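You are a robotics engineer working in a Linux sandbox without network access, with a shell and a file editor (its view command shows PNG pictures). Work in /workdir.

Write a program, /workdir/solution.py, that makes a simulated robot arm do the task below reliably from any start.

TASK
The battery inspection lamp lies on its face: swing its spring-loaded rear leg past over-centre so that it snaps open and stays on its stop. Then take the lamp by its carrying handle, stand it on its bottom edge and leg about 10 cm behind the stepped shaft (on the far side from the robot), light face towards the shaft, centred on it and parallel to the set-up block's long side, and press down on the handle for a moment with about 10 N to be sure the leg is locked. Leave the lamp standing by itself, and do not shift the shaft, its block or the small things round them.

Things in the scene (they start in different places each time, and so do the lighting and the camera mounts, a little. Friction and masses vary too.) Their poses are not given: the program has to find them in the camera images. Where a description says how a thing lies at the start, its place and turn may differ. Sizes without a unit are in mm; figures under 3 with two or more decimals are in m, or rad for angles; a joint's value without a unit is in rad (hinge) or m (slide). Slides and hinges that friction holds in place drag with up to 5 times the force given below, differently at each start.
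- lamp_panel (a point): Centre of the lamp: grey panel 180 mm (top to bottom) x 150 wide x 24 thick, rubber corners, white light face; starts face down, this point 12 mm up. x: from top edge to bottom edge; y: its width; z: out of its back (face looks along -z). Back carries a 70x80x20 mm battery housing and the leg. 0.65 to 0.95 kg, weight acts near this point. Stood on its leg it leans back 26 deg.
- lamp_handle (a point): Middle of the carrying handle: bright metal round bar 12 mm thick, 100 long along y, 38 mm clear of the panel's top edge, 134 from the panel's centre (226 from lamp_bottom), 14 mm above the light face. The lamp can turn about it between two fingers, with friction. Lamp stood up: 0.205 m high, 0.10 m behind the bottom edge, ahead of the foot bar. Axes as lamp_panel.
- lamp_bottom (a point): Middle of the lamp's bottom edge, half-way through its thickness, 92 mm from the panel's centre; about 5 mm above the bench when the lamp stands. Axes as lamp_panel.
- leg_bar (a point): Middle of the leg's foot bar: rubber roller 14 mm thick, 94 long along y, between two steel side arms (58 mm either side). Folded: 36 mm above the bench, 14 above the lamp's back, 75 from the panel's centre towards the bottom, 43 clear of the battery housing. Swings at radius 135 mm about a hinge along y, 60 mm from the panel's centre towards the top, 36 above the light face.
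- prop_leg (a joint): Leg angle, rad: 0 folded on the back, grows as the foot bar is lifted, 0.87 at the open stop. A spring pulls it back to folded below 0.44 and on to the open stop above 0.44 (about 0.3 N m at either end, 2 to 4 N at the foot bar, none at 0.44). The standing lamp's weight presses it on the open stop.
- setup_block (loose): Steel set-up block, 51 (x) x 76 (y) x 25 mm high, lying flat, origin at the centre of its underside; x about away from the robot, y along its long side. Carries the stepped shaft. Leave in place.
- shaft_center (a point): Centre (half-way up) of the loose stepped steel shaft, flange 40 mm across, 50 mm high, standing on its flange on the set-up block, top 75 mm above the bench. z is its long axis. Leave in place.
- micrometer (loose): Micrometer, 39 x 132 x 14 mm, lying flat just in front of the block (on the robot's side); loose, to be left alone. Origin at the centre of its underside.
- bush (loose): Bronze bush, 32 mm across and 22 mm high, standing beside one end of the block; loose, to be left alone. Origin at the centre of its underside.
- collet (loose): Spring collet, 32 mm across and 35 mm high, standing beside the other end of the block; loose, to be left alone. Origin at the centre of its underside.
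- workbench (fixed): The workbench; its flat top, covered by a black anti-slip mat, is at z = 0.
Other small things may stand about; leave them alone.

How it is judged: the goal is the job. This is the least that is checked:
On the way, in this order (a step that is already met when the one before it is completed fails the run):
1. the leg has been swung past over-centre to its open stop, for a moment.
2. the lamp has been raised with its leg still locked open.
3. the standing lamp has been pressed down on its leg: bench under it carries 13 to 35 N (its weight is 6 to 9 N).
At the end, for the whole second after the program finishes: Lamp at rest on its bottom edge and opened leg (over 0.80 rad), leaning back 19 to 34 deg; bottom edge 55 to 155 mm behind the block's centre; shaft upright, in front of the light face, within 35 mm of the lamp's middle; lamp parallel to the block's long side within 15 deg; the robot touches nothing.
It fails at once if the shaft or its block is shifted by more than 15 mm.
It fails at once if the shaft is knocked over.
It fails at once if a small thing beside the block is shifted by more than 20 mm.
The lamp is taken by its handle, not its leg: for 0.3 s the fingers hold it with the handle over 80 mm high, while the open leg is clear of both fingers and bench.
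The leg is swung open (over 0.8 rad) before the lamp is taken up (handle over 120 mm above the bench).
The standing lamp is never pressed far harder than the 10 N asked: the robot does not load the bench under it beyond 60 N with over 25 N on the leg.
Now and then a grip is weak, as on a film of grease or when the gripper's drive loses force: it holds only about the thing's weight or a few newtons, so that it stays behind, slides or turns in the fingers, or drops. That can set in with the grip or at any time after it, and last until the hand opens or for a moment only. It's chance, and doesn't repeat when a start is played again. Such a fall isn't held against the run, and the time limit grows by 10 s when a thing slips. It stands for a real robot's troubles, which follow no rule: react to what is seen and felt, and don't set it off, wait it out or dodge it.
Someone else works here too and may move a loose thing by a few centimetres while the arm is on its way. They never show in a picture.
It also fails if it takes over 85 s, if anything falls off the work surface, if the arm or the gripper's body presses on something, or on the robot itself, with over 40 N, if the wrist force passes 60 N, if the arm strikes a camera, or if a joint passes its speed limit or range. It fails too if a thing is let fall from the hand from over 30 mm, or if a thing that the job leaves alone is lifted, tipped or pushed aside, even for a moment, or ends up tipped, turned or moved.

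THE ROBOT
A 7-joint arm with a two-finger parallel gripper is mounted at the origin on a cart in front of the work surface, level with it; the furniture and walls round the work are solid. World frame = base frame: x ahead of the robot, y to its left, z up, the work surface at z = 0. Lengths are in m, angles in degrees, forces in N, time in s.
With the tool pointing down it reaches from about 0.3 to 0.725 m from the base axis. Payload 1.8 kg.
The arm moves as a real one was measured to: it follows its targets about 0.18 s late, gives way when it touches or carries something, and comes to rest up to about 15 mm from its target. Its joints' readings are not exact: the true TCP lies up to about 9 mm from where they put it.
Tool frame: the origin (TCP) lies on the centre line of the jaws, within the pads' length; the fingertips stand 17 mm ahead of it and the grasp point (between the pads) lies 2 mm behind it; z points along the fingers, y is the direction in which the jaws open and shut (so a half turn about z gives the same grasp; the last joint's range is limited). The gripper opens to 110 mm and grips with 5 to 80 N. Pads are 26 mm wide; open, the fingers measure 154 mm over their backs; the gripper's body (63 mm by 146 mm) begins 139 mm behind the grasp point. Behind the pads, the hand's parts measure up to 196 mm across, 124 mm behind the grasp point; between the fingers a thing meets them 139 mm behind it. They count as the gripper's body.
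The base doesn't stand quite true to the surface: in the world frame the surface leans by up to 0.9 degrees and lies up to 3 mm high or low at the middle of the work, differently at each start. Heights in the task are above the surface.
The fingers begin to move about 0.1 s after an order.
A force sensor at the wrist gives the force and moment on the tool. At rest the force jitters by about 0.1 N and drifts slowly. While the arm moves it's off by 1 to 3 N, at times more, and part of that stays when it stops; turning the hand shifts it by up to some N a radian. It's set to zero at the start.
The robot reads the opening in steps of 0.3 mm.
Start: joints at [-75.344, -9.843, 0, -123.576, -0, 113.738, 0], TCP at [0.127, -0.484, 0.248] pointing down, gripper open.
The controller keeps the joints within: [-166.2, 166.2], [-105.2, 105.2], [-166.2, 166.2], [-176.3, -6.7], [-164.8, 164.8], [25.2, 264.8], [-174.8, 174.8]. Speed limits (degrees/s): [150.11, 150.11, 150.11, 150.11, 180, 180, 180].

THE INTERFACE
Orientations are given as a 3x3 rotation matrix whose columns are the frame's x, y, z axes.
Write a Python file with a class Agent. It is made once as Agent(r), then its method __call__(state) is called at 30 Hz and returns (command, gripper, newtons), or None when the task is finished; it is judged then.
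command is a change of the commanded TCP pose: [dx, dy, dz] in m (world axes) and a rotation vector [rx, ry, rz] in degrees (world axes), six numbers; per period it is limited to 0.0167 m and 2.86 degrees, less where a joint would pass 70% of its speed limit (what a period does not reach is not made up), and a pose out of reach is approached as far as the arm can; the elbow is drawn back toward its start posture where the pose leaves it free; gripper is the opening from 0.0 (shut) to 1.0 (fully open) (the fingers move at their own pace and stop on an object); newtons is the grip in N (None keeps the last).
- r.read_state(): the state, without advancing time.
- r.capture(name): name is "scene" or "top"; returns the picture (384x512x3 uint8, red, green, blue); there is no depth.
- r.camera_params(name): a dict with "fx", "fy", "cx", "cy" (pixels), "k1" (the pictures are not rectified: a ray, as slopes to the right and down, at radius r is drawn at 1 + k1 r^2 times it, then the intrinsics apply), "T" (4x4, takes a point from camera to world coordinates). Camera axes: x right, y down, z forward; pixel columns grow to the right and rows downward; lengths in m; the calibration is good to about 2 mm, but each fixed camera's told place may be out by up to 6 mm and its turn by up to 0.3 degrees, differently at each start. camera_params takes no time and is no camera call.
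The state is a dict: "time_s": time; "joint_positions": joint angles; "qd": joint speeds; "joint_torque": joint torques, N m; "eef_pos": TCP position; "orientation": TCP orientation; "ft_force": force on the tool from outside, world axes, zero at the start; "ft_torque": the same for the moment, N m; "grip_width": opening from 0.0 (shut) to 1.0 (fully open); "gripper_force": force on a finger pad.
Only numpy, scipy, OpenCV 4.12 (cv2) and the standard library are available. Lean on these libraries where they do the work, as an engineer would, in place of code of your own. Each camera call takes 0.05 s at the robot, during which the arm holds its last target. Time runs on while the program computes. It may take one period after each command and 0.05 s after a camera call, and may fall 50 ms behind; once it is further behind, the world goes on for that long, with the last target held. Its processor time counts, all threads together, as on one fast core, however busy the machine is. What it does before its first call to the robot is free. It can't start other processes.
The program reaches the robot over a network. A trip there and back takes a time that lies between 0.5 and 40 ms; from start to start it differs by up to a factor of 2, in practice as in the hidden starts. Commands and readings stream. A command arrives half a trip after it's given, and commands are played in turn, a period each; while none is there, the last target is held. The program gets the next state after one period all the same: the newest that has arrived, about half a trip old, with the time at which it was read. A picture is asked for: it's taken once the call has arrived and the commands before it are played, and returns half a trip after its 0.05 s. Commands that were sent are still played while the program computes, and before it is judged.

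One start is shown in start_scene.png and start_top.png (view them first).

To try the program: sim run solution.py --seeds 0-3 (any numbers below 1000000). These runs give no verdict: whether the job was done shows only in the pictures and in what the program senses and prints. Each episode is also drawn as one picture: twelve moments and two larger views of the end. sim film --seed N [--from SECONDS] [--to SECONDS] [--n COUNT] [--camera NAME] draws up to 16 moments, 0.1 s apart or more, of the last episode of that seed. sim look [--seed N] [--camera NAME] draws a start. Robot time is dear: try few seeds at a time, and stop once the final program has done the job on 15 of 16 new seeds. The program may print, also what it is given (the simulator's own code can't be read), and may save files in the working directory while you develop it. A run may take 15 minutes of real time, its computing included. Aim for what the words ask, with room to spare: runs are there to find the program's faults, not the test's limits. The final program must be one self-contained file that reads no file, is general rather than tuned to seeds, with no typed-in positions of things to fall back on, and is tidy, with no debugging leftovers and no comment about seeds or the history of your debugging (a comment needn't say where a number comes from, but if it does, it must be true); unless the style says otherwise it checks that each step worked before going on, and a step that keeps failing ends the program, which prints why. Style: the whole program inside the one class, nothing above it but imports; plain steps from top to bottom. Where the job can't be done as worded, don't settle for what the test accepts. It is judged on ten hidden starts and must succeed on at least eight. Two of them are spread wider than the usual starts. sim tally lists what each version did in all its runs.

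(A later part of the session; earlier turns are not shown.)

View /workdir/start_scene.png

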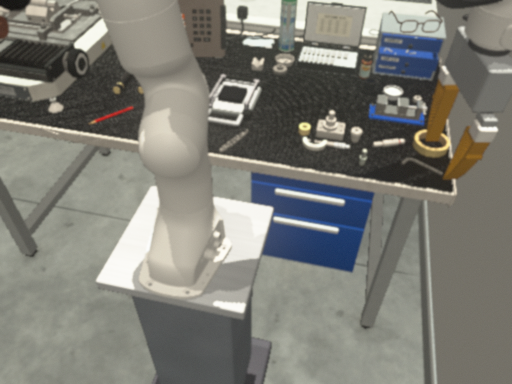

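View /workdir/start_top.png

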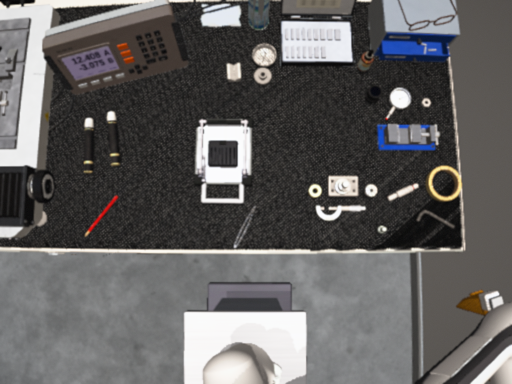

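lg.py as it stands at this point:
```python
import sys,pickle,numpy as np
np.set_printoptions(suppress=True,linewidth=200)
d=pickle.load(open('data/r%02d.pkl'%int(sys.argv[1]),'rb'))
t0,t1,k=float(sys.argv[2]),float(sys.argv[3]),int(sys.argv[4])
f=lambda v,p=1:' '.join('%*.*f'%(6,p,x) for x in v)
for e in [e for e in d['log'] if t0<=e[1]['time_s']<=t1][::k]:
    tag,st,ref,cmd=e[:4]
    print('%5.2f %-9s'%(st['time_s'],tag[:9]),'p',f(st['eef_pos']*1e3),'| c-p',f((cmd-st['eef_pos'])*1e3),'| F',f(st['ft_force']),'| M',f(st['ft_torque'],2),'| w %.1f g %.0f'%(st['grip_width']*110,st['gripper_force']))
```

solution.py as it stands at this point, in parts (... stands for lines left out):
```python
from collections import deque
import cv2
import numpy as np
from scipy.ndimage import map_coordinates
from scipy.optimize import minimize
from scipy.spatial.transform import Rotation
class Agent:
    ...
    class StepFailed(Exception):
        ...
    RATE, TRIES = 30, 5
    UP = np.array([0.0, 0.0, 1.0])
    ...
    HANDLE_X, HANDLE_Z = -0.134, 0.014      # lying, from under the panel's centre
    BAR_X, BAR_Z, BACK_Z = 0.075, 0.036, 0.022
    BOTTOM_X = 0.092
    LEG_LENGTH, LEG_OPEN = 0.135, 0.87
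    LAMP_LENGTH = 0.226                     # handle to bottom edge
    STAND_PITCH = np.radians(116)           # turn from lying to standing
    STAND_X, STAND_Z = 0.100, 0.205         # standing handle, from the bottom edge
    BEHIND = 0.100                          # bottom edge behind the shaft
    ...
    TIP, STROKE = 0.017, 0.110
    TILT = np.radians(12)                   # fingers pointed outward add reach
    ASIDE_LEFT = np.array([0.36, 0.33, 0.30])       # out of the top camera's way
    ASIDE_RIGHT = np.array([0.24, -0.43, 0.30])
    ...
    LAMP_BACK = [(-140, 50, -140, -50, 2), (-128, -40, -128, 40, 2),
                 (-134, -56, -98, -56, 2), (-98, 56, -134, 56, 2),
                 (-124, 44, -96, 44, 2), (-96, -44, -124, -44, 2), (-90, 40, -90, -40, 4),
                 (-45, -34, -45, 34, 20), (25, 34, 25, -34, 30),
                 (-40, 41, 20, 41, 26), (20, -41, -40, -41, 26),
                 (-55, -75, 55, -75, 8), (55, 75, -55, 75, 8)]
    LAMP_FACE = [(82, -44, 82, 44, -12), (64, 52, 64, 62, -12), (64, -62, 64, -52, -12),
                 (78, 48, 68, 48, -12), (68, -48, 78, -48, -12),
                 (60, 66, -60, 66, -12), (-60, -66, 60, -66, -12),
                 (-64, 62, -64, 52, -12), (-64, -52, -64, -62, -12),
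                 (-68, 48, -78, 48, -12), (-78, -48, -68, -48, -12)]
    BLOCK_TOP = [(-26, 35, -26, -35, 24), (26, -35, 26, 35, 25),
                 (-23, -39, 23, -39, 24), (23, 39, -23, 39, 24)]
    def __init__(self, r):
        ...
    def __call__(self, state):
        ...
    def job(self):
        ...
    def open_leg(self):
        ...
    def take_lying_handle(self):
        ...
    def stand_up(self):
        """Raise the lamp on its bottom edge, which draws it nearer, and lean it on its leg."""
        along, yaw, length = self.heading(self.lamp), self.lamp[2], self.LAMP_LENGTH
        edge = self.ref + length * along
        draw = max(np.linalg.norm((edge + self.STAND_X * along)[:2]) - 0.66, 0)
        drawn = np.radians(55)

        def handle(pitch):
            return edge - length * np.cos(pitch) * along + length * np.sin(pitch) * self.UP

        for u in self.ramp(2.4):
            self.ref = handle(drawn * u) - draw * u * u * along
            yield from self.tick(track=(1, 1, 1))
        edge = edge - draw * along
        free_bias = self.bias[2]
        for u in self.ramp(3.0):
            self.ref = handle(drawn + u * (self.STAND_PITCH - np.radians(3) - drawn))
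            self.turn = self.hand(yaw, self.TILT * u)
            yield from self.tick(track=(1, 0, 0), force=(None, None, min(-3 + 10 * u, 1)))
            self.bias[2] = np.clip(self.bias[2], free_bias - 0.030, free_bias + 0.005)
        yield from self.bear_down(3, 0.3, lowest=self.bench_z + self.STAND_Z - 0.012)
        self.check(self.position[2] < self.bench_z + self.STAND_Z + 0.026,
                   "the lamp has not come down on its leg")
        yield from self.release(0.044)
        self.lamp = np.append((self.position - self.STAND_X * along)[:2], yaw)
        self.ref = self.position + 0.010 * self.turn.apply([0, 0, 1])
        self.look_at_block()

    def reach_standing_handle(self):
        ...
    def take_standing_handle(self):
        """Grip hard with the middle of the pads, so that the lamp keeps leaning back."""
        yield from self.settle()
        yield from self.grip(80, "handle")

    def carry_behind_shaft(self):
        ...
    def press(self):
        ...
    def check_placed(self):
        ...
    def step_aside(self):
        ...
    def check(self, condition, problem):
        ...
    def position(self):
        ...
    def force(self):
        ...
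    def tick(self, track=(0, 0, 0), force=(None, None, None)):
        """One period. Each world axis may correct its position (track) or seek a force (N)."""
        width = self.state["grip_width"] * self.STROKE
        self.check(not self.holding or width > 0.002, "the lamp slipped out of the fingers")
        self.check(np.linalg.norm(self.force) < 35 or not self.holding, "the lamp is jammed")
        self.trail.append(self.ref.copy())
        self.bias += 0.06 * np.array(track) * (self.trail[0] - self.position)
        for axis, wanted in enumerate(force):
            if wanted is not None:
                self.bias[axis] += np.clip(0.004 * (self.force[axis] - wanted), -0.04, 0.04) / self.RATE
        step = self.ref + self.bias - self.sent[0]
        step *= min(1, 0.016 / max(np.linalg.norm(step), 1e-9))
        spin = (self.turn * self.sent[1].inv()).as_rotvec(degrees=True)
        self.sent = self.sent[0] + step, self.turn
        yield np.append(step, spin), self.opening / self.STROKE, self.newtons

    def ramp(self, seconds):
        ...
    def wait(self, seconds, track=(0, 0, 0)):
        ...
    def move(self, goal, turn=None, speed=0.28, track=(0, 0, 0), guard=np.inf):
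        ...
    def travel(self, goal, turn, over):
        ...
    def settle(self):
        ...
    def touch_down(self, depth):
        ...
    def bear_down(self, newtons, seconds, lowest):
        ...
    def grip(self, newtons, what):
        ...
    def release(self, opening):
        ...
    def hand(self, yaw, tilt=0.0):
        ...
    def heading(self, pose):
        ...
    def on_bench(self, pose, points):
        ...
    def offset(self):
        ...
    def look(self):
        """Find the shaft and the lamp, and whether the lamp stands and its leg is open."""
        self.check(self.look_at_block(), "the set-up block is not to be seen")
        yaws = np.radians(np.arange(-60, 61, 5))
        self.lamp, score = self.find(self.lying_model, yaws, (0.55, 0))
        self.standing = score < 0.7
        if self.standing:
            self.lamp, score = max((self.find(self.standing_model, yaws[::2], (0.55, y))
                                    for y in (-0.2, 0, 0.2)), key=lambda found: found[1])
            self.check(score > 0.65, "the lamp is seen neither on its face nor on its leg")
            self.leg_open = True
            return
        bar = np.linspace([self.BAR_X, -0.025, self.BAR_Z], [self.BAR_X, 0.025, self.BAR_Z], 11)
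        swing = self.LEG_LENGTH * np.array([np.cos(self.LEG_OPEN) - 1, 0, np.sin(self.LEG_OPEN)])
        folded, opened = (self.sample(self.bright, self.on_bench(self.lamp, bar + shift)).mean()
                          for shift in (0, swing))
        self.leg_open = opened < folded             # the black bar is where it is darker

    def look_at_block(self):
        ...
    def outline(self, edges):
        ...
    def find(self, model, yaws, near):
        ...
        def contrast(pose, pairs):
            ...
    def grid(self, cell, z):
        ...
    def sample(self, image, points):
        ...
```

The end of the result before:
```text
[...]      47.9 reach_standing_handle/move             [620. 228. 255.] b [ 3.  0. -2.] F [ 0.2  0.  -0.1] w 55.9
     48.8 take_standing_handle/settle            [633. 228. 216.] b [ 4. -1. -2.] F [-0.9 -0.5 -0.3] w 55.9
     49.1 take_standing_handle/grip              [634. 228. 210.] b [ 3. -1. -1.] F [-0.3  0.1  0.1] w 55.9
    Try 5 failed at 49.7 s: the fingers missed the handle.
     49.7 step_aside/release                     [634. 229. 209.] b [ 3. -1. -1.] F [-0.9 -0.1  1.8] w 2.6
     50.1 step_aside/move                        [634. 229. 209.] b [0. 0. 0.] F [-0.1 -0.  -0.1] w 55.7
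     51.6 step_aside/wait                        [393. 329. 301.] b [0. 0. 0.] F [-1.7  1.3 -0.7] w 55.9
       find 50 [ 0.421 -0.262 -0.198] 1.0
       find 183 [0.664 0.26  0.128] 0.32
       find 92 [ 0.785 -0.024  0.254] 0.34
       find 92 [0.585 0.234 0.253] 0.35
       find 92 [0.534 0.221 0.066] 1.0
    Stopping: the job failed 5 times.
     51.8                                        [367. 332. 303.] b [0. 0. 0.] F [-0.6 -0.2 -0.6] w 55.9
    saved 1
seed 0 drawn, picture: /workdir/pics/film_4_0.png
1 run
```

```bash
cd /workdir; python3 lg.py 1 15.9 17.4 2;  python3 lg.py 1 17.4 24.7 5
```

View /workdir/pics/film_4_0.png

```text
15.93 take_lyin p  412.7  209.8   26.9 | c-p   -0.5    0.0  -11.8 | F    1.2    0.1   -0.6 | M  -0.01  -0.11   0.01 | w 42.0 g 0
15.99 take_lyin p  412.6  209.7   24.6 | c-p   -0.5    0.0  -11.8 | F    0.5   -0.1    0.3 | M  -0.01  -0.11   0.00 | w 42.0 g 0
16.06 take_lyin p  412.6  209.7   22.3 | c-p   -0.5    0.1  -11.9 | F    0.9   -0.7    2.7 | M  -0.04  -0.05   0.00 | w 42.0 g 2
16.12 take_lyin p  412.9  209.9   21.7 | c-p   -0.8   -0.1    4.4 | F   -2.9   -2.2   10.8 | M  -0.74   1.21  -0.00 | w 42.0 g 5
16.19 take_lyin p  412.9  209.9   21.8 | c-p   -0.8   -0.2    4.3 | F   -2.2   -1.8    9.2 | M  -0.65   1.01  -0.01 | w 42.0 g 5
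16.26 take_lyin p  413.2  210.1   22.7 | c-p   -1.1   -0.3    3.5 | F   -0.1   -0.8    1.0 | M  -0.18   0.18  -0.00 | w 42.0 g 0
16.32 take_lyin p  413.4  210.2   23.1 | c-p   -1.3   -0.5    3.0 | F    1.2    0.1    0.6 | M   0.03  -0.19  -0.00 | w 42.0 g 0
16.39 take_lyin p  413.4  210.3   23.1 | c-p   -1.3   -0.5    3.0 | F    0.6   -0.4    0.4 | M  -0.01  -0.11   0.00 | w 42.0 g 0
16.46 take_lyin p  413.4  210.3   23.1 | c-p   -1.3   -0.5    3.0 | F    0.7   -0.4    0.2 | M  -0.03  -0.09  -0.00 | w 35.3 g 0
16.52 take_lyin p  413.0  210.3   23.0 | c-p   -0.9   -0.5    3.1 | F  -11.5   -0.4    7.2 | M   0.04   4.34   0.06 | w 13.7 g 6
16.59 take_lyin p  411.2  210.2   22.8 | c-p    0.9   -0.4    3.3 | F    1.9    0.5   -2.1 | M   0.19  -0.45   0.21 | w 8.3 g 40
16.66 take_lyin p  411.2  210.3   22.8 | c-p    0.9   -0.5    3.3 | F    1.6    0.3   -2.2 | M   0.09  -0.33   0.20 | w 8.3 g 40
16.73 take_lyin p  411.2  210.2   22.8 | c-p    0.9   -0.5    3.3 | F    1.6    0.6   -2.4 | M   0.15  -0.30   0.19 | w 8.3 g 40
16.79 take_lyin p  411.2  210.2   22.8 | c-p    0.9   -0.5    3.3 | F    0.8   -0.2   -0.8 | M  -0.02  -0.12   0.16 | w 5.9 g 40
16.86 stand_up/ p  411.2  210.3   22.8 | c-p    1.0   -0.6    3.6 | F    1.0   -0.1   -0.4 | M  -0.02  -0.13   0.15 | w 5.9 g 40
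16.93 stand_up/ p  411.2  210.2   22.8 | c-p    1.1   -0.7    4.7 | F    1.0   -0.0   -0.4 | M  -0.03  -0.13   0.15 | w 5.9 g 40
16.99 stand_up/ p  411.2  210.2   22.8 | c-p    1.2   -0.8    6.6 | F    0.9   -0.2   -0.4 | M  -0.03  -0.13   0.15 | w 5.9 g 40
17.06 stand_up/ p  411.2  210.3   22.8 | c-p    1.3   -0.9    9.3 | F    1.0    0.2   -0.3 | M  -0.02  -0.14   0.16 | w 5.9 g 40
17.12 stand_up/ p  411.2  210.3   22.9 | c-p    1.4   -1.0   12.9 | F    1.1   -0.1   -1.0 | M  -0.01  -0.15   0.15 | w 5.9 g 40
17.19 stand_up/ p  411.3  210.3   22.9 | c-p    1.4   -1.1   17.4 | F    1.1   -0.1   -2.6 | M  -0.01  -0.16   0.13 | w 5.9 g 40
17.26 stand_up/ p  411.4  210.3   23.1 | c-p    1.4   -1.3   22.9 | F    0.6   -0.2   -3.4 | M  -0.06   0.00   0.11 | w 5.9 g 40
17.32 stand_up/ p  411.4  210.3   23.8 | c-p    1.4   -1.4   28.8 | F    0.9   -0.2   -4.3 | M  -0.08  -0.19   0.11 | w 5.9 g 40
17.39 stand_up/ p  411.5  210.4   25.6 | c-p    1.3   -1.6   34.5 | F    1.9   -0.5   -4.3 | M  -0.06  -0.34   0.13 | w 5.9 g 40
17.43 stand_up/ p  411.6  210.5   27.2 | c-p    1.2   -1.7   37.0 | F    1.5   -0.1   -5.0 | M  -0.05  -0.41   0.12 | w 5.9 g 40
17.59 stand_up/ p  412.8  211.2   41.3 | c-p   -0.5   -3.0   45.3 | F    2.5    0.7   -5.0 | M   0.02  -0.70   0.10 | w 5.9 g 40
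17.76 stand_up/ p  415.4  212.4   63.8 | c-p   -4.7   -4.9   46.4 | F    2.9    0.4   -5.0 | M   0.13  -0.85   0.08 | w 5.9 g 40
17.93 stand_up/ p  414.7  212.1   87.8 | c-p   -6.4   -5.7   45.4 | F    3.2    1.3   -4.3 | M   0.09  -0.62   0.06 | w 5.9 g 40
18.09 stand_up/ p  410.7  210.4  110.2 | c-p   -4.8   -4.8   44.8 | F    1.8   -0.1   -4.8 | M   0.05  -0.40   0.04 | w 5.9 g 40
18.26 stand_up/ p  406.3  208.4  131.1 | c-p   -2.4   -3.1   43.9 | F    2.0   -0.2   -5.8 | M   0.02  -0.23   0.04 | w 5.9 g 40
18.43 stand_up/ p  402.7  206.9  150.7 | c-p   -0.7   -1.3   41.6 | F    1.2    0.6   -5.1 | M   0.00  -0.13   0.02 | w 5.9 g 40
18.59 stand_up/ p  399.9  205.7  168.1 | c-p    0.2    0.3   38.1 | F    0.9    0.5   -5.6 | M  -0.04  -0.02   0.02 | w 5.9 g 40
18.76 stand_up/ p  397.5  205.2  182.6 | c-p    0.8    1.5   34.0 | F    1.6   -0.1   -5.4 | M  -0.05  -0.00   0.01 | w 5.9 g 40
18.93 stand_up/ p  395.4  205.2  193.9 | c-p    1.4    2.1   29.6 | F    1.9   -0.1   -6.3 | M  -0.07  -0.01   0.00 | w 5.9 g 40
19.09 stand_up/ p  393.6  205.3  201.6 | c-p    2.4    2.6   25.3 | F    1.0   -0.5   -7.0 | M  -0.04   0.10  -0.00 | w 5.9 g 40
19.26 stand_up/ p  392.4  205.5  205.9 | c-p    4.1    2.8   20.9 | F    0.7    0.1   -6.7 | M  -0.04   0.06   0.00 | w 5.9 g 40
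19.43 stand_up/ p  392.2  205.8  207.2 | c-p    7.2    2.8   18.7 | F    1.1   -0.1   -6.9 | M  -0.06   0.05  -0.00 | w 5.9 g 40
19.59 stand_up/ p  392.2  205.8  207.2 | c-p   13.2    3.3   19.5 | F    1.1   -0.1   -7.2 | M  -0.06   0.08  -0.00 | w 5.9 g 40
19.76 stand_up/ p  393.2  206.3  208.3 | c-p   22.0    3.7   20.2 | F    1.0   -0.3   -7.2 | M  -0.09   0.10  -0.01 | w 5.9 g 40
19.93 stand_up/ p  397.0  207.5  211.8 | c-p   32.0    3.6   19.3 | F   -0.0   -0.5   -5.5 | M  -0.12   0.41   0.00 | w 5.9 g 40
20.09 stand_up/ p  405.7  208.7  216.3 | c-p   40.5    3.8   18.2 | F   -0.2   -1.4   -4.3 | M  -0.36   0.81   0.02 | w 5.9 g 40
20.26 stand_up/ p  419.5  209.7  222.6 | c-p   46.2    4.4   16.2 | F   -0.4   -1.1   -2.9 | M  -0.38   0.85   0.03 | w 5.9 g 40
20.43 stand_up/ p  436.6  210.9  228.9 | c-p   50.2    5.0   13.6 | F   -0.8   -0.8   -2.5 | M  -0.40   0.94   0.05 | w 5.9 g 40
20.59 stand_up/ p  456.3  212.3  234.3 | c-p   52.2    5.6   10.4 | F    0.1   -1.4   -1.9 | M  -0.45   1.07   0.05 | w 5.9 g 40
20.76 stand_up/ p  478.0  213.8  238.1 | c-p   52.0    6.0    7.5 | F   -2.3   -1.8    0.5 | M  -0.58   1.24   0.04 | w 5.9 g 40
20.93 stand_up/ p  500.4  215.5  240.1 | c-p   50.2    6.4    4.8 | F   -1.1   -2.0   -1.9 | M  -0.52   1.00   0.04 | w 5.9 g 40
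21.09 stand_up/ p  522.1  217.1  240.3 | c-p   47.6    6.6    2.8 | F    0.2   -2.2    2.4 | M  -0.72   1.08   0.01 | w 5.9 g 40
21.26 stand_up/ p  541.6  218.8  240.0 | c-p   45.1    6.7    0.8 | F    0.8   -1.8    1.0 | M  -0.58   1.07   0.03 | w 5.9 g 40
21.43 stand_up/ p  560.1  220.4  238.2 | c-p   41.4    6.6   -0.8 | F    0.2   -1.0    0.6 | M  -0.65   1.01   0.01 | w 5.9 g 40
21.59 stand_up/ p  576.7  221.9  235.0 | c-p   36.7    6.4   -1.6 | F   -0.0   -1.5    0.6 | M  -0.68   0.94  -0.01 | w 5.9 g 40
21.76 stand_up/ p  591.0  223.2  231.3 | c-p   31.2    6.1   -1.1 | F    0.6   -1.1    1.5 | M  -0.67   0.90  -0.01 | w 5.9 g 40
21.93 stand_up/ p  602.2  224.2  227.7 | c-p   25.4    5.8    0.2 | F    0.9   -1.3    1.9 | M  -0.70   0.87  -0.03 | w 5.9 g 40
22.09 stand_up/ p  609.6  224.9  224.8 | c-p   20.1    5.4    1.8 | F    0.8   -2.2    1.2 | M  -0.72   0.88  -0.04 | w 5.9 g 40
22.26 stand_up/ p  613.9  225.4  223.2 | c-p   15.5    4.6    2.6 | F   -0.1   -2.1    2.2 | M  -0.78   1.03  -0.05 | w 5.9 g 40
22.43 stand_up/ p  614.2  225.4  223.2 | c-p   14.0    3.4    2.0 | F   -0.7   -1.8    2.0 | M  -0.72   1.27  -0.01 | w 5.9 g 40
22.59 stand_up/ p  614.2  225.4  223.2 | c-p   13.4    2.8    1.5 | F   -0.8   -1.9    2.1 | M  -0.72   1.28  -0.01 | w 5.9 g 40
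22.76 stand_up/ p  615.2  225.8  223.6 | c-p   12.4    2.4    1.1 | F    0.1    0.3    1.1 | M  -0.05   0.38   0.00 | w 22.9 g 0
22.93 stand_up/ p  618.6  227.3  224.6 | c-p    9.0    0.9    0.1 | F    1.0    0.2    1.1 | M  -0.09   0.31   0.00 | w 43.3 g 0
23.43 take_stan p  619.1  227.5  224.4 | c-p   17.9   -0.9  -13.8 | F    1.1   -0.2    0.7 | M  -0.08   0.35   0.00 | w 44.1 g 0
23.59 take_stan p  622.6  227.3  218.8 | c-p   12.5   -0.2   -7.6 | F    2.2    0.1    1.3 | M  -0.09   0.32   0.01 | w 44.1 g 0
23.76 take_stan p  625.0  226.7  209.5 | c-p    9.9    0.4    1.6 | F    1.2    0.3    0.2 | M  -0.09   0.33   0.00 | w 44.1 g 0
23.93 take_stan p  624.7  226.9  207.1 | c-p   10.3    0.2    3.9 | F    0.9    0.3   -3.9 | M  -0.01   0.91   0.06 | w 7.7 g 28
24.09 take_stan p  625.5  226.8  206.6 | c-p    9.4    0.3    4.4 | F    1.7    0.1   -1.2 | M  -0.06   0.29   0.02 | w 2.8 g 80
24.26 step_asid p  625.5  226.8  206.6 | c-p    9.4    0.3    4.4 | F    1.8    0.0   -1.3 | M  -0.06   0.29   0.02 | w 2.8 g 80
24.43 step_asid p  625.8  226.9  206.9 | c-p    9.1    0.2    4.2 | F    1.1   -0.2    0.8 | M  -0.07   0.33  -0.00 | w 32.0 g 0
24.59 step_asid p  626.5  227.2  207.8 | c-p    8.5   -0.1    3.3 | F    1.0    0.2    1.3 | M  -0.07   0.34   0.01 | w 55.2 g 0
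```

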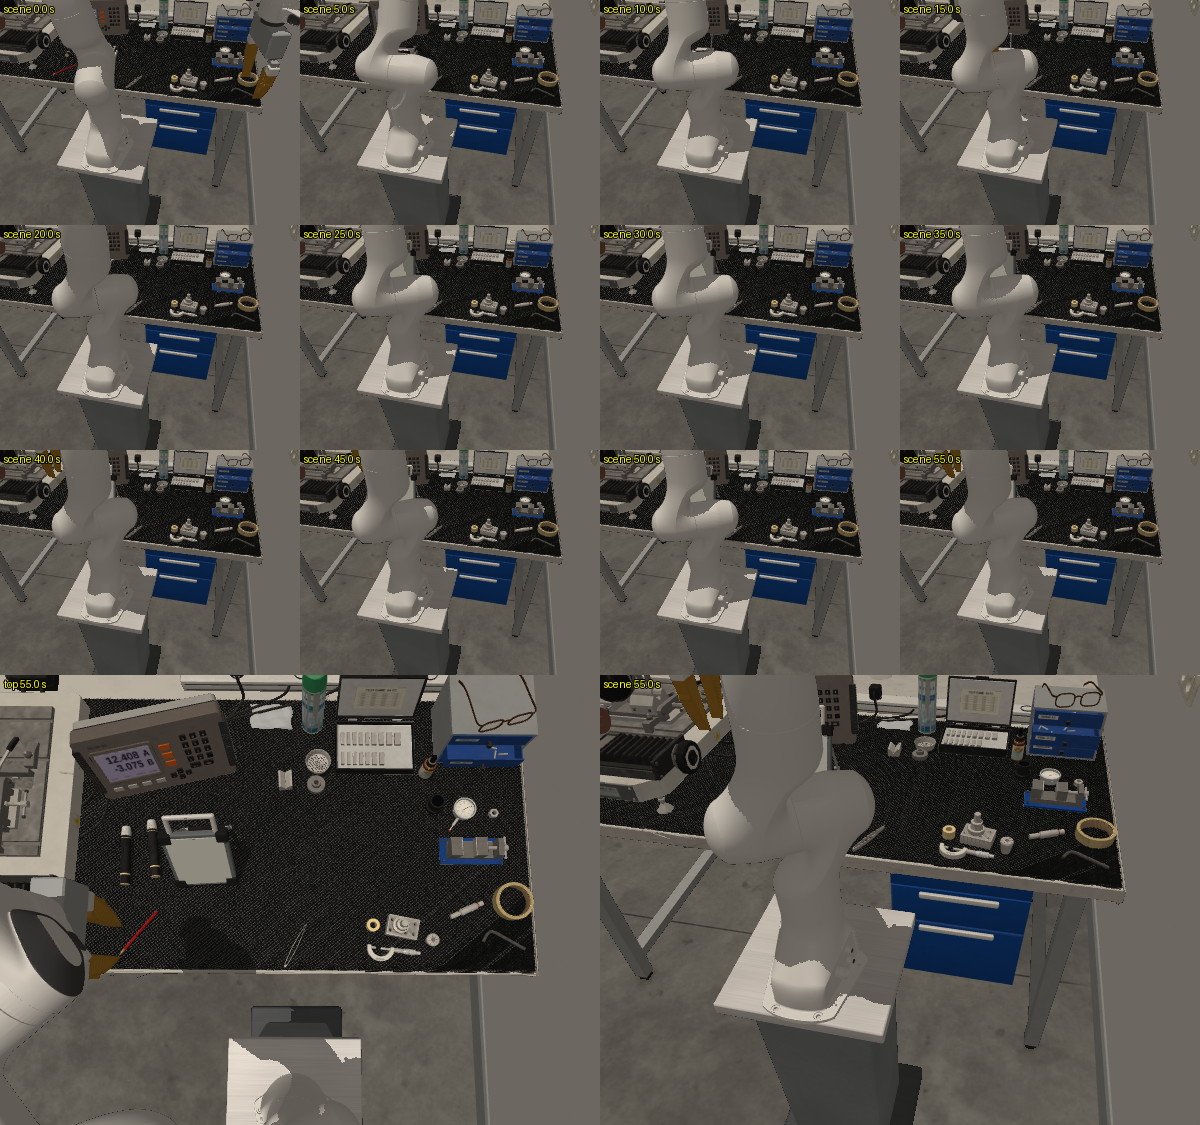

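```bash
cd /workdir; python3 - <<'E'
s=open('solution.py').read()
s=s.replace('''        yield from self.grip(80, "handle")
''','''        yield from self.grip(30, "handle")
        self.newtons = 70
        yield from self.wait(0.2)
''')
s=s.replace("width > 0.002,","width > 0.001,").replace("self.standing = score < 0.7","self.standing = score < 0.6")
s=s.replace("self.ref = self.position + 0.010 * self.turn.apply([0, 0, 1])","self.ref = np.append(self.position[:2], self.bench_z + self.STAND_Z + 0.002)")
open('solution.py','w').write(s)
E
cat solution.py devtail.py > dev.py; sim run dev.py --seeds 0; python3 lg.py 2 23 40 5
```

```text
seed 0: ran (39.83 s, 2.19 s of it while the program computed)
  peaks (forces smoothed over 0.04 s; joint_speed as a share of its limit): {'wrist_N': 12.47, 'joint_speed': 0.39}
  printed:
       find 50 [ 0.421 -0.262 -0.202] 1.0
       find 183 [0.544 0.223 0.101] 1.0
      0.0 open_leg/travel                        [ 127. -484.  249.] b [0. 0. 0.] F [0. 0. 0.] w 110.1
      5.1 open_leg/touch_down                    [621. 229.  74.] b [2. 2. 4.] F [-0.4  0.  -0.2] w 44.1
      6.7 open_leg/grip                          [620. 231.  45.] b [-0.  4.  4.] F [0.5 0.1 0.7] w 44.1
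      7.2 open_leg/tick                          [618. 231.  45.] b [-0.  4.  4.] F [-0.2  0.3  0.8] w 11.6
      8.8 open_leg/wait                          [590. 227. 130.] b [-0.  4.  4.] F [-1.4 -1.  -2.1] w 11.6
      9.1 open_leg/release                       [587. 227. 135.] b [-0.  4.  4.] F [-1.2 -0.8 -1.3] w 11.6
      9.6 step_aside/move                        [587. 228. 138.] b [0. 0. 0.] F [ 0.2 -0.   0.4] w 74.8
     11.0 step_aside/wait                        [393. 331. 297.] b [0. 0. 0.] F [-0.9  0.6  0.7] w 75.0
       find 50 [ 0.421 -0.262 -0.2  ] 1.0
       find 183 [0.546 0.223 0.102] 0.98
     11.2 take_lying_handle/travel               [365. 333. 306.] b [0. 0. 0.] F [-0.6  0.6  0.6] w 75.0
     14.0 take_lying_handle/touch_down           [412. 210.  52.] b [2. 2. 4.] F [-0.2  0.1  0.3] w 42.0
     15.6 take_lying_handle/grip                 [413. 210.  23.] b [-0.  0.  4.] F [-0.1 -0.7  0.4] w 42.0
     16.1 stand_up/tick                          [411. 210.  23.] b [-0.  0.  4.] F [ 0.9  0.5 -2.4] w 8.3
     21.5 stand_up/bear_down                     [613. 225. 227.] b [21.  1. -0.] F [-0.4 -2.   1.2] w 8.3
     21.9 stand_up/release                       [615. 225. 226.] b [20. -1. -3.] F [-0.5 -1.5  1.7] w 8.3
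       find 50 [ 0.421 -0.262 -0.2  ] 1.0
     22.4 take_standing_handle/settle            [621. 227. 226.] b [20. -1. -3.] F [0.4 0.3 0.4] w 43.8
     23.9 take_standing_handle/grip              [629. 230. 213.] b [ 3. -1.  5.] F [-0.  -0.2  0.1] w 44.1
     24.4 take_standing_handle/wait              [627. 230. 214.] b [ 3. -1.  5.] F [ 1.2 -0.1 -1.7] w 8.5
     24.6 carry_behind_shaft/move                [627. 230. 214.] b [ 3. -1. 20.] F [ 1.3 -0.1 -2.5] w 7.2
     25.1 carry_behind_shaft/wait                [621. 228. 219.] b [ 3. -1. 20.] F [-0.  -0.2 -8.6] w 7.2
     25.6 carry_behind_shaft/move                [620. 228. 229.] b [ 3. -1. 22.] F [-0.1 -0.  -7.6] w 7.2
     30.0 carry_behind_shaft/wait                [ 609. -288.  229.] b [ 4. -1. 18.] F [ 1.6 -0.7 -8.3] w 7.2
     30.6 carry_behind_shaft/bear_down           [ 617. -293.  230.] b [11. -2. 16.] F [ 1.3 -1.  -7.7] w 7.2
     32.0 press/bear_down                        [ 627. -296.  208.] b [ 18.  -5. -25.] F [ 0.2 -0.4  1.9] w 7.2
     34.2 press/tick                             [ 628. -296.  208.] b [  2.   0. -39.] F [-0.6  0.1  9.8] w 8.3
     34.7 step_aside/release                     [ 628. -296.  208.] b [  2.  -0. -24.] F [ 1.  -0.6  3.5] w 8.3
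     35.2 step_aside/move                        [ 626. -296.  207.] b [0. 0. 0.] F [ 1.3 -0.9 -0.3] w 55.9
     37.0 step_aside/wait                        [ 263. -430.  301.] b [0. 0. 0.] F [ 0.2 -1.7 -0.3] w 55.9
       find 50 [ 0.421 -0.262 -0.199] 1.0
       find 183 [ 0.496 -0.268 -0.177] 0.34
       find 92 [ 0.532 -0.275 -0.244] 0.98
       find 92 [ 0.583 -0.29  -0.706] 0.25
       find 92 [ 0.775 -0.003 -0.337] 0.37
    The lamp is 111 mm behind the shaft, 3 mm off centre and -2.6 deg off parallel.
    Done: the lamp stands behind the shaft and its leg has held.
     37.3                                        [ 246. -435.  302.] b [0. 0. 0.] F [ 0.2 -1.  -0.5] w 55.9
    saved 2
seed 0 drawn, picture: /workdir/pics/film_5_0.png
1 run
23.01 take_stan p  627.9  226.8  209.6 | c-p    7.5    0.3    0.9 | F    0.4    0.4    0.1 | M  -0.10   0.33  -0.00 | w 44.1 g 0
23.18 take_stan p  628.3  227.0  207.3 | c-p    5.0    0.2    4.8 | F    0.5   -0.0    1.0 | M  -0.09   0.33  -0.00 | w 44.1 g 0
23.34 take_stan p  628.4  227.0  207.3 | c-p    2.7    0.3    6.5 | F    1.0   -0.0    0.6 | M  -0.08   0.34  -0.00 | w 44.1 g 0
23.51 take_stan p  628.3  227.4  207.6 | c-p    0.7   -0.0    7.9 | F    0.9    0.3    0.6 | M  -0.09   0.35   0.01 | w 44.1 g 0
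23.68 take_stan p  628.3  228.4  209.1 | c-p   -1.3   -1.1    7.8 | F    0.1   -0.3    0.7 | M  -0.10   0.36   0.01 | w 44.1 g 0
23.84 take_stan p  628.4  229.3  211.6 | c-p   -3.6   -2.5    6.0 | F    1.3   -0.0    0.9 | M  -0.09   0.36   0.01 | w 44.1 g 0
24.01 take_stan p  628.6  229.9  213.8 | c-p   -4.2   -3.3    3.9 | F    0.5   -0.1    0.7 | M  -0.09   0.36  -0.00 | w 44.1 g 0
24.18 take_stan p  626.8  230.0  213.6 | c-p   -2.4   -3.3    4.0 | F    1.8   -0.5   -5.4 | M  -0.33  -0.20  -0.07 | w 8.8 g 30
24.34 take_stan p  627.0  229.9  213.5 | c-p   -2.6   -3.3    4.1 | F    2.3   -0.5   -0.9 | M  -0.11  -0.03  -0.04 | w 8.5 g 30
24.51 take_stan p  627.0  229.9  213.5 | c-p   -2.6   -3.3    4.1 | F    2.3   -0.4   -1.6 | M  -0.12  -0.06  -0.04 | w 7.2 g 70
24.68 carry_beh p  627.0  229.9  213.5 | c-p   -2.6   -3.3   20.1 | F    2.7   -0.2   -1.5 | M  -0.11  -0.02  -0.04 | w 7.2 g 70
24.84 carry_beh p  625.8  229.5  214.5 | c-p   -1.4   -2.9   27.4 | F    1.8    0.3   -5.6 | M  -0.01   0.55  -0.01 | w 7.2 g 70
25.01 carry_beh p  621.8  228.5  217.4 | c-p    2.6   -1.8   31.6 | F    0.3   -0.5   -7.3 | M  -0.08   0.55   0.00 | w 7.2 g 70
25.18 carry_beh p  620.4  227.9  223.4 | c-p    4.0   -1.2   27.0 | F    0.6   -0.4   -6.8 | M  -0.07   0.49   0.00 | w 7.2 g 70
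25.34 carry_beh p  620.0  227.6  228.2 | c-p    4.4   -0.9   23.1 | F    0.4    0.1   -6.5 | M  -0.07   0.48   0.00 | w 7.2 g 70
25.51 carry_beh p  619.8  227.6  229.3 | c-p    4.6   -0.9   22.1 | F    1.1   -0.2   -6.7 | M  -0.07   0.48   0.01 | w 7.2 g 70
25.68 carry_beh p  619.6  227.5  229.2 | c-p    4.9   -2.7   22.2 | F    1.0    0.0   -6.8 | M  -0.07   0.49   0.01 | w 7.2 g 70
25.84 carry_beh p  619.6  227.4  229.2 | c-p    5.3   -9.6   22.4 | F    0.8    0.2   -6.6 | M  -0.02   0.50   0.01 | w 7.2 g 70
26.01 carry_beh p  620.6  224.4  229.3 | c-p    5.0  -18.9   22.4 | F    0.4    0.3   -6.7 | M   0.05   0.52   0.02 | w 7.2 g 70
26.18 carry_beh p  623.4  215.6  230.1 | c-p    3.3  -27.4   21.5 | F    0.8    0.8   -7.7 | M   0.09   0.52   0.02 | w 7.2 g 70
26.34 carry_beh p  627.8  200.6  232.0 | c-p    0.2  -33.9   19.1 | F    1.2   -0.1   -7.0 | M   0.09   0.50   0.03 | w 7.2 g 70
26.51 carry_beh p  631.9  179.6  233.3 | c-p   -2.5  -38.1   16.7 | F    1.8    1.1   -6.7 | M   0.10   0.41   0.02 | w 7.2 g 70
26.68 carry_beh p  633.5  153.7  232.8 | c-p   -2.5  -40.1   16.2 | F    1.0    1.5   -6.8 | M   0.11   0.45   0.01 | w 7.2 g 70
26.84 carry_beh p  633.9  124.4  231.7 | c-p   -1.1  -41.0   16.5 | F   -1.2    0.2   -7.1 | M   0.13   0.45   0.01 | w 7.2 g 70
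27.01 carry_beh p  634.1   93.1  230.8 | c-p    0.5  -40.7   16.9 | F    0.8   -1.1   -6.6 | M   0.15   0.41   0.01 | w 7.2 g 70
27.18 carry_beh p  634.9   60.6  230.5 | c-p    1.6  -39.3   16.9 | F    0.9   -0.7   -6.5 | M   0.18   0.41   0.01 | w 7.2 g 70
27.34 carry_beh p  636.0   28.2  230.2 | c-p    2.2  -37.3   17.0 | F    1.9    0.9   -7.2 | M   0.17   0.38  -0.00 | w 7.2 g 70
27.51 carry_beh p  636.8   -2.7  230.0 | c-p    3.2  -34.9   16.9 | F    3.2    0.3   -5.8 | M   0.17   0.37   0.01 | w 7.2 g 70
27.68 carry_beh p  636.3  -31.7  230.3 | c-p    5.1  -31.7   16.5 | F    1.4   -0.2   -8.1 | M   0.15   0.35   0.00 | w 7.2 g 70
27.84 carry_beh p  634.8  -57.9  230.5 | c-p    8.0  -27.8   16.0 | F    1.4   -0.8   -6.4 | M   0.13   0.35   0.01 | w 7.2 g 70
28.01 carry_beh p  632.6  -80.5  230.7 | c-p   11.2  -23.3   15.5 | F    2.6   -0.8   -7.3 | M   0.11   0.37  -0.00 | w 7.2 g 70
28.18 carry_beh p  630.4  -98.9  230.5 | c-p   14.2  -18.3   15.3 | F    2.4   -0.9   -7.3 | M   0.09   0.38  -0.00 | w 7.2 g 70
28.34 carry_beh p  628.9 -112.9  229.3 | c-p   16.3  -12.5   16.4 | F    1.8   -0.4   -6.9 | M   0.10   0.39  -0.00 | w 7.2 g 70
28.51 carry_beh p  628.7 -122.8  228.4 | c-p   16.6   -5.3   17.6 | F    1.7   -1.7   -7.2 | M   0.09   0.38   0.00 | w 7.2 g 70
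28.68 carry_beh p  629.4 -128.4  228.3 | c-p   15.1   -5.3   18.0 | F    2.5   -1.2   -6.7 | M   0.10   0.35   0.00 | w 7.2 g 70
28.84 carry_beh p  629.9 -131.1  228.7 | c-p   12.3  -18.6   18.0 | F    2.2   -0.1   -7.4 | M   0.33   0.35   0.02 | w 7.2 g 70
29.01 carry_beh p  629.0 -140.1  229.2 | c-p    9.8  -33.7   17.6 | F    3.2    0.5   -6.4 | M   0.43   0.34   0.02 | w 7.2 g 70
29.18 carry_beh p  626.2 -160.8  229.6 | c-p    8.4  -42.4   17.3 | F    3.0   -1.0   -7.1 | M   0.32   0.38   0.03 | w 7.2 g 70
29.34 carry_beh p  622.4 -189.0  229.7 | c-p    7.8  -44.7   17.1 | F    2.3    0.5   -6.2 | M   0.24   0.41   0.01 | w 7.2 g 70
29.51 carry_beh p  618.5 -220.3  229.6 | c-p    7.8  -41.2   17.2 | F    1.6    0.7   -7.6 | M   0.15   0.43   0.01 | w 7.2 g 70
29.68 carry_beh p  614.5 -250.1  229.3 | c-p    8.7  -32.6   17.5 | F    1.7   -1.0   -7.7 | M   0.06   0.44  -0.00 | w 7.2 g 70
29.84 carry_beh p  610.8 -274.3  229.0 | c-p   10.7  -20.4   18.0 | F    2.2   -1.3   -7.3 | M  -0.00   0.48  -0.02 | w 7.2 g 70
30.01 carry_beh p  608.7 -290.6  228.9 | c-p   13.8   -6.4   18.2 | F    2.5   -1.5   -7.5 | M  -0.03   0.48  -0.01 | w 7.2 g 70
30.18 carry_beh p  608.7 -297.2  229.0 | c-p   16.8    0.3   18.3 | F    2.3   -1.5   -6.7 | M  -0.02   0.53  -0.01 | w 7.2 g 70
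30.34 carry_beh p  611.9 -295.9  229.5 | c-p   15.9   -0.8   17.9 | F    2.5   -0.8   -7.3 | M   0.17   0.46   0.00 | w 7.2 g 70
30.51 carry_beh p  615.7 -293.2  229.7 | c-p   13.2   -4.0   17.6 | F    2.3   -0.6   -7.2 | M   0.21   0.41   0.01 | w 7.2 g 70
30.68 carry_beh p  618.0 -292.9  229.6 | c-p   11.7   -4.9   12.3 | F    2.2   -0.8   -6.8 | M   0.18   0.44   0.01 | w 7.2 g 70
30.84 carry_beh p  618.1 -293.6  227.5 | c-p   12.3   -4.6    7.8 | F    2.4   -0.6   -6.5 | M   0.11   0.46  -0.00 | w 7.2 g 70
31.01 carry_beh p  617.2 -293.4  221.6 | c-p   13.8   -5.5    7.0 | F    2.2   -0.5   -7.0 | M   0.09   0.41   0.00 | w 7.2 g 70
31.18 carry_beh p  617.4 -293.3  214.8 | c-p   14.1   -6.0    7.1 | F    2.1   -0.3   -7.1 | M   0.11   0.42   0.00 | w 7.2 g 70
31.34 carry_beh p  620.8 -294.8  211.5 | c-p   12.0   -4.8    4.7 | F    2.5   -0.7   -3.3 | M   0.21   0.22   0.02 | w 7.2 g 70
31.51 carry_beh p  623.2 -295.1  210.4 | c-p   10.6   -5.1    1.5 | F    2.5   -0.5   -1.8 | M   0.12   0.18   0.01 | w 7.2 g 70
31.68 carry_beh p  625.6 -295.7  209.2 | c-p    9.4   -5.0   -0.6 | F    3.4   -0.7   -0.9 | M   0.13   0.06   0.01 | w 7.2 g 70
31.84 carry_beh p  627.1 -295.8  208.5 | c-p    8.9   -5.1   -2.1 | F    1.5   -0.3    1.9 | M   0.21   0.46   0.02 | w 7.2 g 70
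32.01 press/bea p  627.1 -295.8  208.4 | c-p    9.2   -5.3   -4.0 | F    1.2   -0.3    2.8 | M   0.22   0.50   0.05 | w 7.2 g 70
32.17 press/bea p  627.2 -295.9  208.4 | c-p    9.2   -5.4   -9.1 | F    0.7   -0.2    3.5 | M   0.24   0.60   0.05 | w 8.3 g 40
32.34 press/bea p  627.3 -295.9  208.3 | c-p    8.6   -5.4  -13.3 | F   -0.1    0.2    5.4 | M   0.36   0.84   0.07 | w 8.3 g 40
32.51 press/bea p  627.5 -295.9  208.2 | c-p    7.3   -5.0  -16.1 | F   -1.0    0.9    7.1 | M   0.46   1.01   0.09 | w 8.3 g 40
32.67 press/bea p  627.5 -295.9  208.2 | c-p    5.6   -4.5  -18.1 | F   -1.5    0.7    8.0 | M   0.50   1.11   0.10 | w 8.3 g 40
32.84 press/bea p  627.6 -296.0  208.1 | c-p    3.6   -3.8  -19.3 | F   -2.1    1.2    9.6 | M   0.61   1.22   0.12 | w 8.3 g 40
33.01 press/bea p  627.9 -296.0  208.1 | c-p    0.8   -2.9  -19.4 | F   -3.0    1.3   11.4 | M   0.70   1.26   0.13 | w 8.3 g 40
33.17 press/bea p  628.3 -296.1  208.1 | c-p   -2.1   -1.7  -18.7 | F   -2.4    1.6   12.0 | M   0.69   1.24   0.14 | w 8.3 g 40
33.34 press/bea p  628.0 -296.0  208.0 | c-p   -3.7   -0.8  -18.2 | F   -1.5    0.9   11.1 | M   0.52   0.98   0.16 | w 8.3 g 40
33.51 press/bea p  627.8 -295.9  208.0 | c-p   -4.9   -0.3  -18.2 | F   -1.0    0.9   10.8 | M   0.40   0.75   0.10 | w 8.3 g 40
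33.67 press/bea p  627.7 -295.9  208.0 | c-p   -5.9    0.1  -18.4 | F   -0.0    0.4   10.5 | M   0.33   0.59   0.09 | w 8.3 g 40
33.84 press/bea p  627.6 -295.8  207.9 | c-p   -6.6    0.2  -18.7 | F    0.3    0.1   10.2 | M   0.28   0.50   0.09 | w 8.3 g 40
34.01 press/bea p  627.6 -295.8  207.9 | c-p   -7.1    0.2  -19.0 | F    0.4   -0.1   10.4 | M   0.25   0.43   0.08 | w 8.3 g 40
34.17 press/bea p  627.6 -295.8  207.9 | c-p   -7.6    0.2  -19.2 | F    0.4    0.0   10.8 | M   0.25   0.36   0.09 | w 8.3 g 40
34.34 press/tic p  627.5 -295.8  207.9 | c-p   -7.9    0.2  -13.8 | F    1.0    0.1   10.3 | M   0.23   0.31   0.09 | w 8.3 g 40
34.51 press/tic p  627.5 -295.8  208.1 | c-p   -7.8   -0.0   -7.7 | F    1.6   -0.7    7.1 | M   0.07   0.18   0.09 | w 8.3 g 40
34.67 press/tic p  627.6 -295.8  208.2 | c-p   -7.3   -0.5   -3.1 | F    2.0   -0.6    4.9 | M   0.03   0.21   0.08 | w 8.3 g 40
34.84 step_asid p  627.6 -295.9  208.3 | c-p   -7.2   -0.5   -2.4 | F    2.2   -0.7    3.1 | M   0.02   0.27   0.08 | w 8.3 g 40
35.01 step_asid p  626.8 -295.7  207.5 | c-p   -6.5   -0.7   -1.7 | F    2.5   -0.9    0.4 | M   0.01   0.37   0.01 | w 46.7 g 0
35.17 step_asid p  626.4 -295.6  207.0 | c-p   -6.0   -0.8   -1.1 | F    2.5   -1.0    0.5 | M  -0.01   0.37   0.00 | w 55.7 g 0
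35.34 step_asid p  626.4 -295.5  206.9 | c-p  -10.2   -0.1   18.9 | F    2.4   -0.9    0.9 | M  -0.00   0.36   0.00 | w 55.9 g 0
35.51 step_asid p  624.2 -294.6  210.7 | c-p  -14.3    0.4   45.3 | F    2.6   -1.4   -0.2 | M  -0.01   0.34  -0.01 | w 55.9 g 0
35.67 step_asid p  617.5 -292.3  234.5 | c-p  -12.7   -3.4   25.6 | F    2.9   -1.0    0.7 | M  -0.00   0.36   0.00 | w 55.9 g 0
35.84 step_asid p  610.8 -291.2  258.5 | c-p  -32.2  -14.2    4.5 | F    2.4    0.9    1.6 | M   0.07   0.33   0.02 | w 55.9 g 0
36.01 step_asid p  598.4 -297.7  264.6 | c-p  -66.4  -24.8    3.6 | F    3.8   -0.1    1.6 | M   0.11   0.16   0.03 | w 55.9 g 0
36.17 step_asid p  566.1 -316.4  264.5 | c-p  -94.8  -28.5   10.3 | F    2.2   -0.5   -0.6 | M   0.07   0.09   0.02 | w 55.9 g 0
36.34 step_asid p  511.2 -343.4  270.0 | c-p -106.8  -26.1   12.1 | F    2.6   -2.0    0.4 | M  -0.02   0.10   0.00 | w 55.9 g 0
36.51 step_asid p  442.5 -371.7  280.3 | c-p -102.3  -21.4    8.7 | F    4.6   -1.6    0.2 | M  -0.05   0.12  -0.00 | w 55.9 g 0
36.67 step_asid p  372.2 -396.3  290.0 | c-p  -85.1  -16.4    4.9 | F    2.7   -1.4   -0.3 | M  -0.07   0.14   0.00 | w 55.9 g 0
36.84 step_asid p  311.4 -415.4  296.6 | c-p  -59.3  -10.1    2.1 | F    0.0   -2.1    1.0 | M  -0.10   0.16   0.00 | w 55.9 g 0
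37.01 step_asid p  268.5 -428.4  300.4 | c-p  -28.5   -1.6   -0.4 | F    1.8   -0.9    0.7 | M  -0.12   0.16   0.00 | w 55.9 g 0
37.17 step_asid p  248.5 -434.3  301.9 | c-p   -8.5    4.3   -1.9 | F    0.1   -1.2    0.6 | M  -0.11   0.12  -0.00 | w 55.9 g 0
```

View /workdir/pics/film_5_0.png

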